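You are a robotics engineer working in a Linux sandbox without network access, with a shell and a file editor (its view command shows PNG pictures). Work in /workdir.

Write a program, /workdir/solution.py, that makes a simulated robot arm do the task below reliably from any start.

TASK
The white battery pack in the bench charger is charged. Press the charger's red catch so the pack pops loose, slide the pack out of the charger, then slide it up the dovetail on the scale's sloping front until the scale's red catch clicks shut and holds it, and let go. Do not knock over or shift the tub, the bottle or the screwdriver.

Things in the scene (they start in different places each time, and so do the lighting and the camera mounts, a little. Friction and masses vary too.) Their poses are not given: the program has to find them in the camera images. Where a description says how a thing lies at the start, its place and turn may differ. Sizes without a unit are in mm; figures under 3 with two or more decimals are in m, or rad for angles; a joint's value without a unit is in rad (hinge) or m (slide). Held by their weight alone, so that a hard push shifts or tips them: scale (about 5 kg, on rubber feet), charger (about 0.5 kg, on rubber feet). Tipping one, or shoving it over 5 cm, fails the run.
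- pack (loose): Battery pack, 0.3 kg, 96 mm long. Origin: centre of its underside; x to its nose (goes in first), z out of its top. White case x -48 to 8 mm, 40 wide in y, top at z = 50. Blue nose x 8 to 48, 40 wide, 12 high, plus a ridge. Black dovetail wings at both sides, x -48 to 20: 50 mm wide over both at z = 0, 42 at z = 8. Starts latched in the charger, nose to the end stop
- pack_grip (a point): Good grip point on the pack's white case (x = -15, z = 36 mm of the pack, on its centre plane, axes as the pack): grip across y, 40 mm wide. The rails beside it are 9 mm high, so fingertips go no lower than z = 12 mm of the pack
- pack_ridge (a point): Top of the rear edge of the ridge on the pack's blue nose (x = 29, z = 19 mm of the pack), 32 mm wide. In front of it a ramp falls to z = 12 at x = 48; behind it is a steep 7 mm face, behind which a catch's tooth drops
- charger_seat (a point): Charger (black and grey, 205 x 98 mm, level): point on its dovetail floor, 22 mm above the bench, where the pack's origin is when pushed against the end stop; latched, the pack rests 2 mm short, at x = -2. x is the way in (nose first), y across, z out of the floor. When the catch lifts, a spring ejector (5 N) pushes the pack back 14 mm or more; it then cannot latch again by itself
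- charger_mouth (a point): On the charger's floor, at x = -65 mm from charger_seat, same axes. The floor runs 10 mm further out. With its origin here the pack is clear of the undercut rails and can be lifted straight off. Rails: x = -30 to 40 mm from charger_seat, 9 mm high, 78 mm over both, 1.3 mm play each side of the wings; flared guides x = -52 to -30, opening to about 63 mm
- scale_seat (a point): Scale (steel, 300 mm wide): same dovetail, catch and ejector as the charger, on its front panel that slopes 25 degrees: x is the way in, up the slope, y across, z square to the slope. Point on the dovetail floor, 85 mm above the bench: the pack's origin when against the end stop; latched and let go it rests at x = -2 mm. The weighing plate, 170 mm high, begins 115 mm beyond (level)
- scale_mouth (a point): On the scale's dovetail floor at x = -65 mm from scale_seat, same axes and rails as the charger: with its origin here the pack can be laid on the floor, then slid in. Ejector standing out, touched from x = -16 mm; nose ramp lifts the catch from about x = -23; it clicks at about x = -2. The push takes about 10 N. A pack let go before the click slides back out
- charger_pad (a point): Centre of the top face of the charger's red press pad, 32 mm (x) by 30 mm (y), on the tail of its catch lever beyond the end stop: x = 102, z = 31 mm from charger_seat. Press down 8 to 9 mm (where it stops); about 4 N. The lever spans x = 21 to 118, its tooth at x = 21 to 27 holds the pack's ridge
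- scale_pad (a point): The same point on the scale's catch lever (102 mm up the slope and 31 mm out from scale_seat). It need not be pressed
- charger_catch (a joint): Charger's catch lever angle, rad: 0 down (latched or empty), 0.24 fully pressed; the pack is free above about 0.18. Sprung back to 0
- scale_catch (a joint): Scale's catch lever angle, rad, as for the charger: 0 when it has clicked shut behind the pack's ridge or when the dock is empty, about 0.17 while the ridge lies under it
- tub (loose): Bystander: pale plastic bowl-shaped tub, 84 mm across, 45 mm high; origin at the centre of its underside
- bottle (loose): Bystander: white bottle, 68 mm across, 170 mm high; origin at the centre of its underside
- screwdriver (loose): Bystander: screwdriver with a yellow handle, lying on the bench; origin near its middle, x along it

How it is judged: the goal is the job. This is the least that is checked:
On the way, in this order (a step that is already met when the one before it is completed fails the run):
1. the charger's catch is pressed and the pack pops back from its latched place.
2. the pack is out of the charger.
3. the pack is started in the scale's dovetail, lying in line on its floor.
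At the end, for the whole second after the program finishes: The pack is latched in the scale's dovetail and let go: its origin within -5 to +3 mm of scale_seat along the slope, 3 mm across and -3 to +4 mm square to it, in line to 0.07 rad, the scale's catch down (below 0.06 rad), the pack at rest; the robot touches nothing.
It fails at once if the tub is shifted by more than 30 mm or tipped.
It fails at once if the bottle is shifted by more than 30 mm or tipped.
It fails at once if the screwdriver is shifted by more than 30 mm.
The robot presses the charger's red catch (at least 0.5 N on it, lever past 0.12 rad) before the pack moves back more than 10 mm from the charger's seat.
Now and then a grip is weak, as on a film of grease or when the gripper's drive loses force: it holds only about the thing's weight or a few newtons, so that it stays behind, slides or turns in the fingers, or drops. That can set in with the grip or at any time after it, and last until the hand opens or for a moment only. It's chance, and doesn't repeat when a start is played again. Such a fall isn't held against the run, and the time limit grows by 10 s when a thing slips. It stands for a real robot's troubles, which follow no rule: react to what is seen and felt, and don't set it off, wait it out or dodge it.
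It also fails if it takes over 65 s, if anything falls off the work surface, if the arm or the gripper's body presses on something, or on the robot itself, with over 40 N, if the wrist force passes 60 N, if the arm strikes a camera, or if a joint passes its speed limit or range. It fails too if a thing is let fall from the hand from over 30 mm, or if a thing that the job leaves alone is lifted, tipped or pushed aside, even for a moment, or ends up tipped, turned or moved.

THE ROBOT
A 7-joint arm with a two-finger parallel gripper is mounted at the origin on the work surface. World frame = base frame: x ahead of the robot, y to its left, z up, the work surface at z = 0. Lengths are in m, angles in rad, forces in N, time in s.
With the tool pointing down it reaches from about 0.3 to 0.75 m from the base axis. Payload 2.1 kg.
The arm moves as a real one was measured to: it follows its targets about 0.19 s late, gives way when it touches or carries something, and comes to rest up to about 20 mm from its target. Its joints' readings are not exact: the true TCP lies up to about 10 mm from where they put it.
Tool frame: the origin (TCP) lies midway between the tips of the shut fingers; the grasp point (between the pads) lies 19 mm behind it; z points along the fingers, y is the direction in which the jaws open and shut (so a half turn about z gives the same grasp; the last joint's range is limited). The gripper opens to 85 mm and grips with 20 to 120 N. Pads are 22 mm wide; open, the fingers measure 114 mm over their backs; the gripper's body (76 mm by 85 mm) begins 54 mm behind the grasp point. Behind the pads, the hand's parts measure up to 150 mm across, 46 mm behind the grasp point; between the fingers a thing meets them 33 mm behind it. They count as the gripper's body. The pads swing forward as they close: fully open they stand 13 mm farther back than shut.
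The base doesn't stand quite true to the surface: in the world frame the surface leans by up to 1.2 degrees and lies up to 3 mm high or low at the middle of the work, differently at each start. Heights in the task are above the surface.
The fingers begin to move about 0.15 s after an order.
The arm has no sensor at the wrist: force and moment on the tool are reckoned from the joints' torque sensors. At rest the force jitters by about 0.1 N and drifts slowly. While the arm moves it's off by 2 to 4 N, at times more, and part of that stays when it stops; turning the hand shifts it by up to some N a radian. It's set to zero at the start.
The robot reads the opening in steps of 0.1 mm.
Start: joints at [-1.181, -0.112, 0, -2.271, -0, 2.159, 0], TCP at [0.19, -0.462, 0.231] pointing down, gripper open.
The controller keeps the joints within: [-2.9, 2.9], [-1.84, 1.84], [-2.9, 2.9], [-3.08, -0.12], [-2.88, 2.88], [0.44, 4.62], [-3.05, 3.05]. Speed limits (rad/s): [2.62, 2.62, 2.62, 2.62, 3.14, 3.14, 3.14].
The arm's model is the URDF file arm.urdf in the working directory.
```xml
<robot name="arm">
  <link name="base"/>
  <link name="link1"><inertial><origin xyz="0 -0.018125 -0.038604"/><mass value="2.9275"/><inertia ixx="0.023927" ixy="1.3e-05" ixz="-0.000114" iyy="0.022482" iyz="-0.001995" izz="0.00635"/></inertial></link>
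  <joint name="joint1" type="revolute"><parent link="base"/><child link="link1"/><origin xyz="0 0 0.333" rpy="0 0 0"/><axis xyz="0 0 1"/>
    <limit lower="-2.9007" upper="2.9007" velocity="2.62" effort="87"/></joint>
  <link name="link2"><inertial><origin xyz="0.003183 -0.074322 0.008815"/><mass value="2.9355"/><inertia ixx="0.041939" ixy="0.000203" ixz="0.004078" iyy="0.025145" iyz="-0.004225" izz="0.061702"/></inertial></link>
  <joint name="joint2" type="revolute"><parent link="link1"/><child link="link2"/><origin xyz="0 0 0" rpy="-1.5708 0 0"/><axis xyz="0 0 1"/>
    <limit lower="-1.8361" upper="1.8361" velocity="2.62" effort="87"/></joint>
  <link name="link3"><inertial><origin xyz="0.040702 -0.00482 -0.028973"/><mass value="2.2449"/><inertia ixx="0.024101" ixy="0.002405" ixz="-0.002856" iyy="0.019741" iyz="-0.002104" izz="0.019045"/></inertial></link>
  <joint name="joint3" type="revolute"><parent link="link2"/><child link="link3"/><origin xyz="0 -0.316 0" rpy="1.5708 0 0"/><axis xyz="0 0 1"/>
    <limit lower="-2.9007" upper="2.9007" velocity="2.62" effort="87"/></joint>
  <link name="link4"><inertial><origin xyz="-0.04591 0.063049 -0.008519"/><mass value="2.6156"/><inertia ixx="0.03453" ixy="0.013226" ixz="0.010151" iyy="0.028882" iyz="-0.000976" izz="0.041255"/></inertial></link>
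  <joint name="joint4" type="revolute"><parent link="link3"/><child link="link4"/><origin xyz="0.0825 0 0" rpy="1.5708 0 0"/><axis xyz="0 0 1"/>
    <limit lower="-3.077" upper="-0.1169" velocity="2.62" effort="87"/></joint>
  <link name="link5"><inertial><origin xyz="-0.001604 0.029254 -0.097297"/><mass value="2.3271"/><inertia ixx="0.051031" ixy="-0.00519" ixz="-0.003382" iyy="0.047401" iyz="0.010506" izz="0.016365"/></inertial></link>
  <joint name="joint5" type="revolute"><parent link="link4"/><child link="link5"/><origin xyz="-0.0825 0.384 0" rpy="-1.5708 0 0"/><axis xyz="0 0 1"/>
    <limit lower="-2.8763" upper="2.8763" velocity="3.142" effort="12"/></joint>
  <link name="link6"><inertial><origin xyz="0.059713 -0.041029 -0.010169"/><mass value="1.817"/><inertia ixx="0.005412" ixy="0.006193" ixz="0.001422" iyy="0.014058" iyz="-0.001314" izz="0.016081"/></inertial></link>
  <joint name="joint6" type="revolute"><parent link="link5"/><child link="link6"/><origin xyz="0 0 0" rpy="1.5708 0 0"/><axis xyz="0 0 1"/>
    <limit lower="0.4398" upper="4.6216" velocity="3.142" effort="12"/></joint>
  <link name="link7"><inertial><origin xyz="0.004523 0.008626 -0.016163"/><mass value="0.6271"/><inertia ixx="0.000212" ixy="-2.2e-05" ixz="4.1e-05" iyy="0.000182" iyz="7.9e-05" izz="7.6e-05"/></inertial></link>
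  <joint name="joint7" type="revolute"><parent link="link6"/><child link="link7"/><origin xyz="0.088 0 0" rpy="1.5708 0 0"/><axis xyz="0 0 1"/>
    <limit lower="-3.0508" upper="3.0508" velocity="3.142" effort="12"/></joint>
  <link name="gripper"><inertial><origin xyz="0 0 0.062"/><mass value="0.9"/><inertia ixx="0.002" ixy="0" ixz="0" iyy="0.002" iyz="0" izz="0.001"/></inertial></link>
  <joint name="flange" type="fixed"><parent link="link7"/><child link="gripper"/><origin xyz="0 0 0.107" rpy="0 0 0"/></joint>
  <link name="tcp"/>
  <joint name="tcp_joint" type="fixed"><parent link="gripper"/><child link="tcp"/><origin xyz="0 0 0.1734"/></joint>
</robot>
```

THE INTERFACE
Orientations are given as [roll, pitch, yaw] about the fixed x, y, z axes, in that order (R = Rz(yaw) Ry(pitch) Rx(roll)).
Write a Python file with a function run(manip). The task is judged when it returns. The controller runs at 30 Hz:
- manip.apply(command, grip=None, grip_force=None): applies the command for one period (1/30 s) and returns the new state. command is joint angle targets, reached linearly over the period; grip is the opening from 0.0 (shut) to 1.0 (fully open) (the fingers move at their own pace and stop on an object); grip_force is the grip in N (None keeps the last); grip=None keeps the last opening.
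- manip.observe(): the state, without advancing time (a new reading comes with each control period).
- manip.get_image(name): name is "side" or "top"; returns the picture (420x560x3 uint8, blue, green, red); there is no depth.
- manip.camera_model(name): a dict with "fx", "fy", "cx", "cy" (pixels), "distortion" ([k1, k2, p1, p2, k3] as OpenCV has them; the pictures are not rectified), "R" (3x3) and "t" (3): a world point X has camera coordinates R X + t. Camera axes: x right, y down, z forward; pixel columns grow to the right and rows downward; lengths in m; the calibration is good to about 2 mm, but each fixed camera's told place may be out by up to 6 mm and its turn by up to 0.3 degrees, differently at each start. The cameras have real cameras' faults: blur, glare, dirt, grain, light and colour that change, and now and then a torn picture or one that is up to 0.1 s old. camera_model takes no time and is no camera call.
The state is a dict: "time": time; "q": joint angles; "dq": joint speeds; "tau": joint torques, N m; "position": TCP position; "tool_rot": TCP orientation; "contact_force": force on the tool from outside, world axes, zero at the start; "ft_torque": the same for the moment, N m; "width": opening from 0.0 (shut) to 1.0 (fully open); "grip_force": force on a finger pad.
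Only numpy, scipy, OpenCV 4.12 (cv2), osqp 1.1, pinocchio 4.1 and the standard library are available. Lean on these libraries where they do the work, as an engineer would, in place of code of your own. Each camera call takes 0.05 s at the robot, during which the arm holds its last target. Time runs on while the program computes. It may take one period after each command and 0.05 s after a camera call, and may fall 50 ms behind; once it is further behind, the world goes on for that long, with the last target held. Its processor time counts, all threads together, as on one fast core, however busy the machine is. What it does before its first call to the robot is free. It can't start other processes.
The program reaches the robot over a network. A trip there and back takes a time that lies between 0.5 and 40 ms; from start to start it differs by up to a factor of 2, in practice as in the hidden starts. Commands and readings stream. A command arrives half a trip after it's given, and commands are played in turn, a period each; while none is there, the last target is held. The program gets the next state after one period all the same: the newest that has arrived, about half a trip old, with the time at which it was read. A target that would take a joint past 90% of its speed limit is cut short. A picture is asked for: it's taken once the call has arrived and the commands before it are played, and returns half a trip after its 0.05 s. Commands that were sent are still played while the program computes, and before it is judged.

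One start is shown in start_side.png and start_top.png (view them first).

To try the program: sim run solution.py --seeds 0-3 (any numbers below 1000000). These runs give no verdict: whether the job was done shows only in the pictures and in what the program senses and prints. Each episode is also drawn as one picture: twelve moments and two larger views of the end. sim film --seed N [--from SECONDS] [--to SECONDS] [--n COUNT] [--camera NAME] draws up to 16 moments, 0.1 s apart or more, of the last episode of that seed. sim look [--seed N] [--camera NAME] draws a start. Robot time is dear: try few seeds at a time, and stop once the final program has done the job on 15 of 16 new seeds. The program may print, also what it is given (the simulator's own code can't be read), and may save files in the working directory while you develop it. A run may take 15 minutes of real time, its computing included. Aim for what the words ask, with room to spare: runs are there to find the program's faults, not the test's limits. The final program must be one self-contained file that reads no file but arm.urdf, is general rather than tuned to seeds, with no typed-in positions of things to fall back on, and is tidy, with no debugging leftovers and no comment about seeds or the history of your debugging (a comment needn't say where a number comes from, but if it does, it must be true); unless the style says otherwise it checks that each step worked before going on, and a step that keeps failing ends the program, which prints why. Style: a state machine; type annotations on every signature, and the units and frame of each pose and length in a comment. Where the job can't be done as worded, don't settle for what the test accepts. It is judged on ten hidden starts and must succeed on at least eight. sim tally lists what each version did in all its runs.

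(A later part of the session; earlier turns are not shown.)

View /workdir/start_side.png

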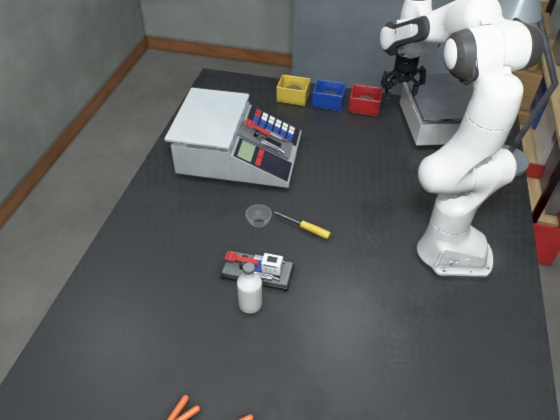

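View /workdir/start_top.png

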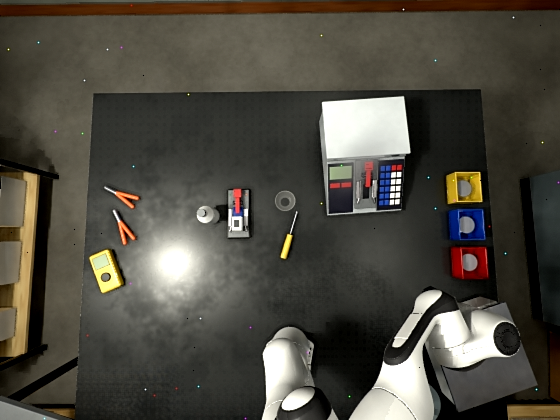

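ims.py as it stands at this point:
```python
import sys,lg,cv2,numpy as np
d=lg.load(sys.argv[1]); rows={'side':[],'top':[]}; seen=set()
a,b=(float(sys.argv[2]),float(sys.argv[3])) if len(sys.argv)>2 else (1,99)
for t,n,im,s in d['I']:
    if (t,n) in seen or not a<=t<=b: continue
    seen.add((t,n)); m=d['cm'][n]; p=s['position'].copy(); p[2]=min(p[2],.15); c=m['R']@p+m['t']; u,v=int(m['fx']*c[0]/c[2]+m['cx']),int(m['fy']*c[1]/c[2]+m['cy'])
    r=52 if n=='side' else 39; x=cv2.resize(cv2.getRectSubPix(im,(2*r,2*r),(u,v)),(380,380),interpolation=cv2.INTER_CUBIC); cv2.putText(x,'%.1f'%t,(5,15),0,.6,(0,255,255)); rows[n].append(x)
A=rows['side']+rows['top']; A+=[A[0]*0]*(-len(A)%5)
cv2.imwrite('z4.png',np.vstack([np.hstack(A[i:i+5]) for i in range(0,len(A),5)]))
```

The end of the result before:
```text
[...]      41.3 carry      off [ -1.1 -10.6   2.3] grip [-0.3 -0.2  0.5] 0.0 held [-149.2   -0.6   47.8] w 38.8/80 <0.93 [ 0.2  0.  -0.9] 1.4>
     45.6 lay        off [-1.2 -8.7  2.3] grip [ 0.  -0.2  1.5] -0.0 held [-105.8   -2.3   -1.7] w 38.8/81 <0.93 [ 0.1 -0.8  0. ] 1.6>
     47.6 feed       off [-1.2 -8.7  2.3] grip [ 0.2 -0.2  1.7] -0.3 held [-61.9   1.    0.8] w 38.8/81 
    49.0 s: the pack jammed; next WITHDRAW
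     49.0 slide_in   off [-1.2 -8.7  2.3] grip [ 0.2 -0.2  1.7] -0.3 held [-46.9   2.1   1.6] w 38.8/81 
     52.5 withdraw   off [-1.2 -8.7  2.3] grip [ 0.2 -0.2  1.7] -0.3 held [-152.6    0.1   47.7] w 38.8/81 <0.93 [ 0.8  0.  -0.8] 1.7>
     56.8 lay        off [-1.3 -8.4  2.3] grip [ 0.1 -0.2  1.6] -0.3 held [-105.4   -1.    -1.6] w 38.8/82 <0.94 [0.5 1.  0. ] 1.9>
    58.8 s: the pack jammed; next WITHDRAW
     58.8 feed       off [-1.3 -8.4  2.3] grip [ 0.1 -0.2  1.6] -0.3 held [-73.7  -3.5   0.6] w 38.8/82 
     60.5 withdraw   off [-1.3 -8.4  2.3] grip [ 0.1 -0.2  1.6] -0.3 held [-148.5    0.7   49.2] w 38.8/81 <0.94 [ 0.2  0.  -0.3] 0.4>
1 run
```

```bash
cd /workdir; cat pl.py; python3 pl.py 859 S 43.5 51; cp z1.png z2.png; python3 pl.py 859 S 54.5 60; cp z1.png z3.png; python3 ims.py 859 15 62
```

View /workdir/z2.png

View /workdir/z3.png

```text
import sys,pickle,numpy as np,cv2,pinocchio as pin
from plot import plot
d=__import__('lg').load(sys.argv[1]); L=d['L']; g=lambda k:np.array([l[k] for l in L]); t=g('time')
a,b=float(sys.argv[3]),float(sys.argv[4]); s=(t>=a)&(t<=b)
T=d['K'][sys.argv[2]]; p=(g('position')-T[:3,3])@T[:3,:3]*1e3
r=np.array([pin.log3(T[:3,:3].T@pin.rpy.rpyToMatrix(*x)@np.diag([1,-1,-1.])@pin.rpy.rpyToMatrix(0,-.3,0)) for x in g('tool_rot')])*57.3
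F=g('contact_force')@T[:3,:3]
plot('z1.png',t[s],[('x',p[s,0].clip(-160,130)),('y',p[s,1].clip(-15,15)),('z',p[s,2].clip(0,90)),('rot',r[s].clip(-4,4)),('F',F[s]),('M',(g('ft_torque')@T[:3,:3])[s]),('w,gf',np.c_[g('width')*85,g('grip_force')][s])],d['M'],H=200)
```

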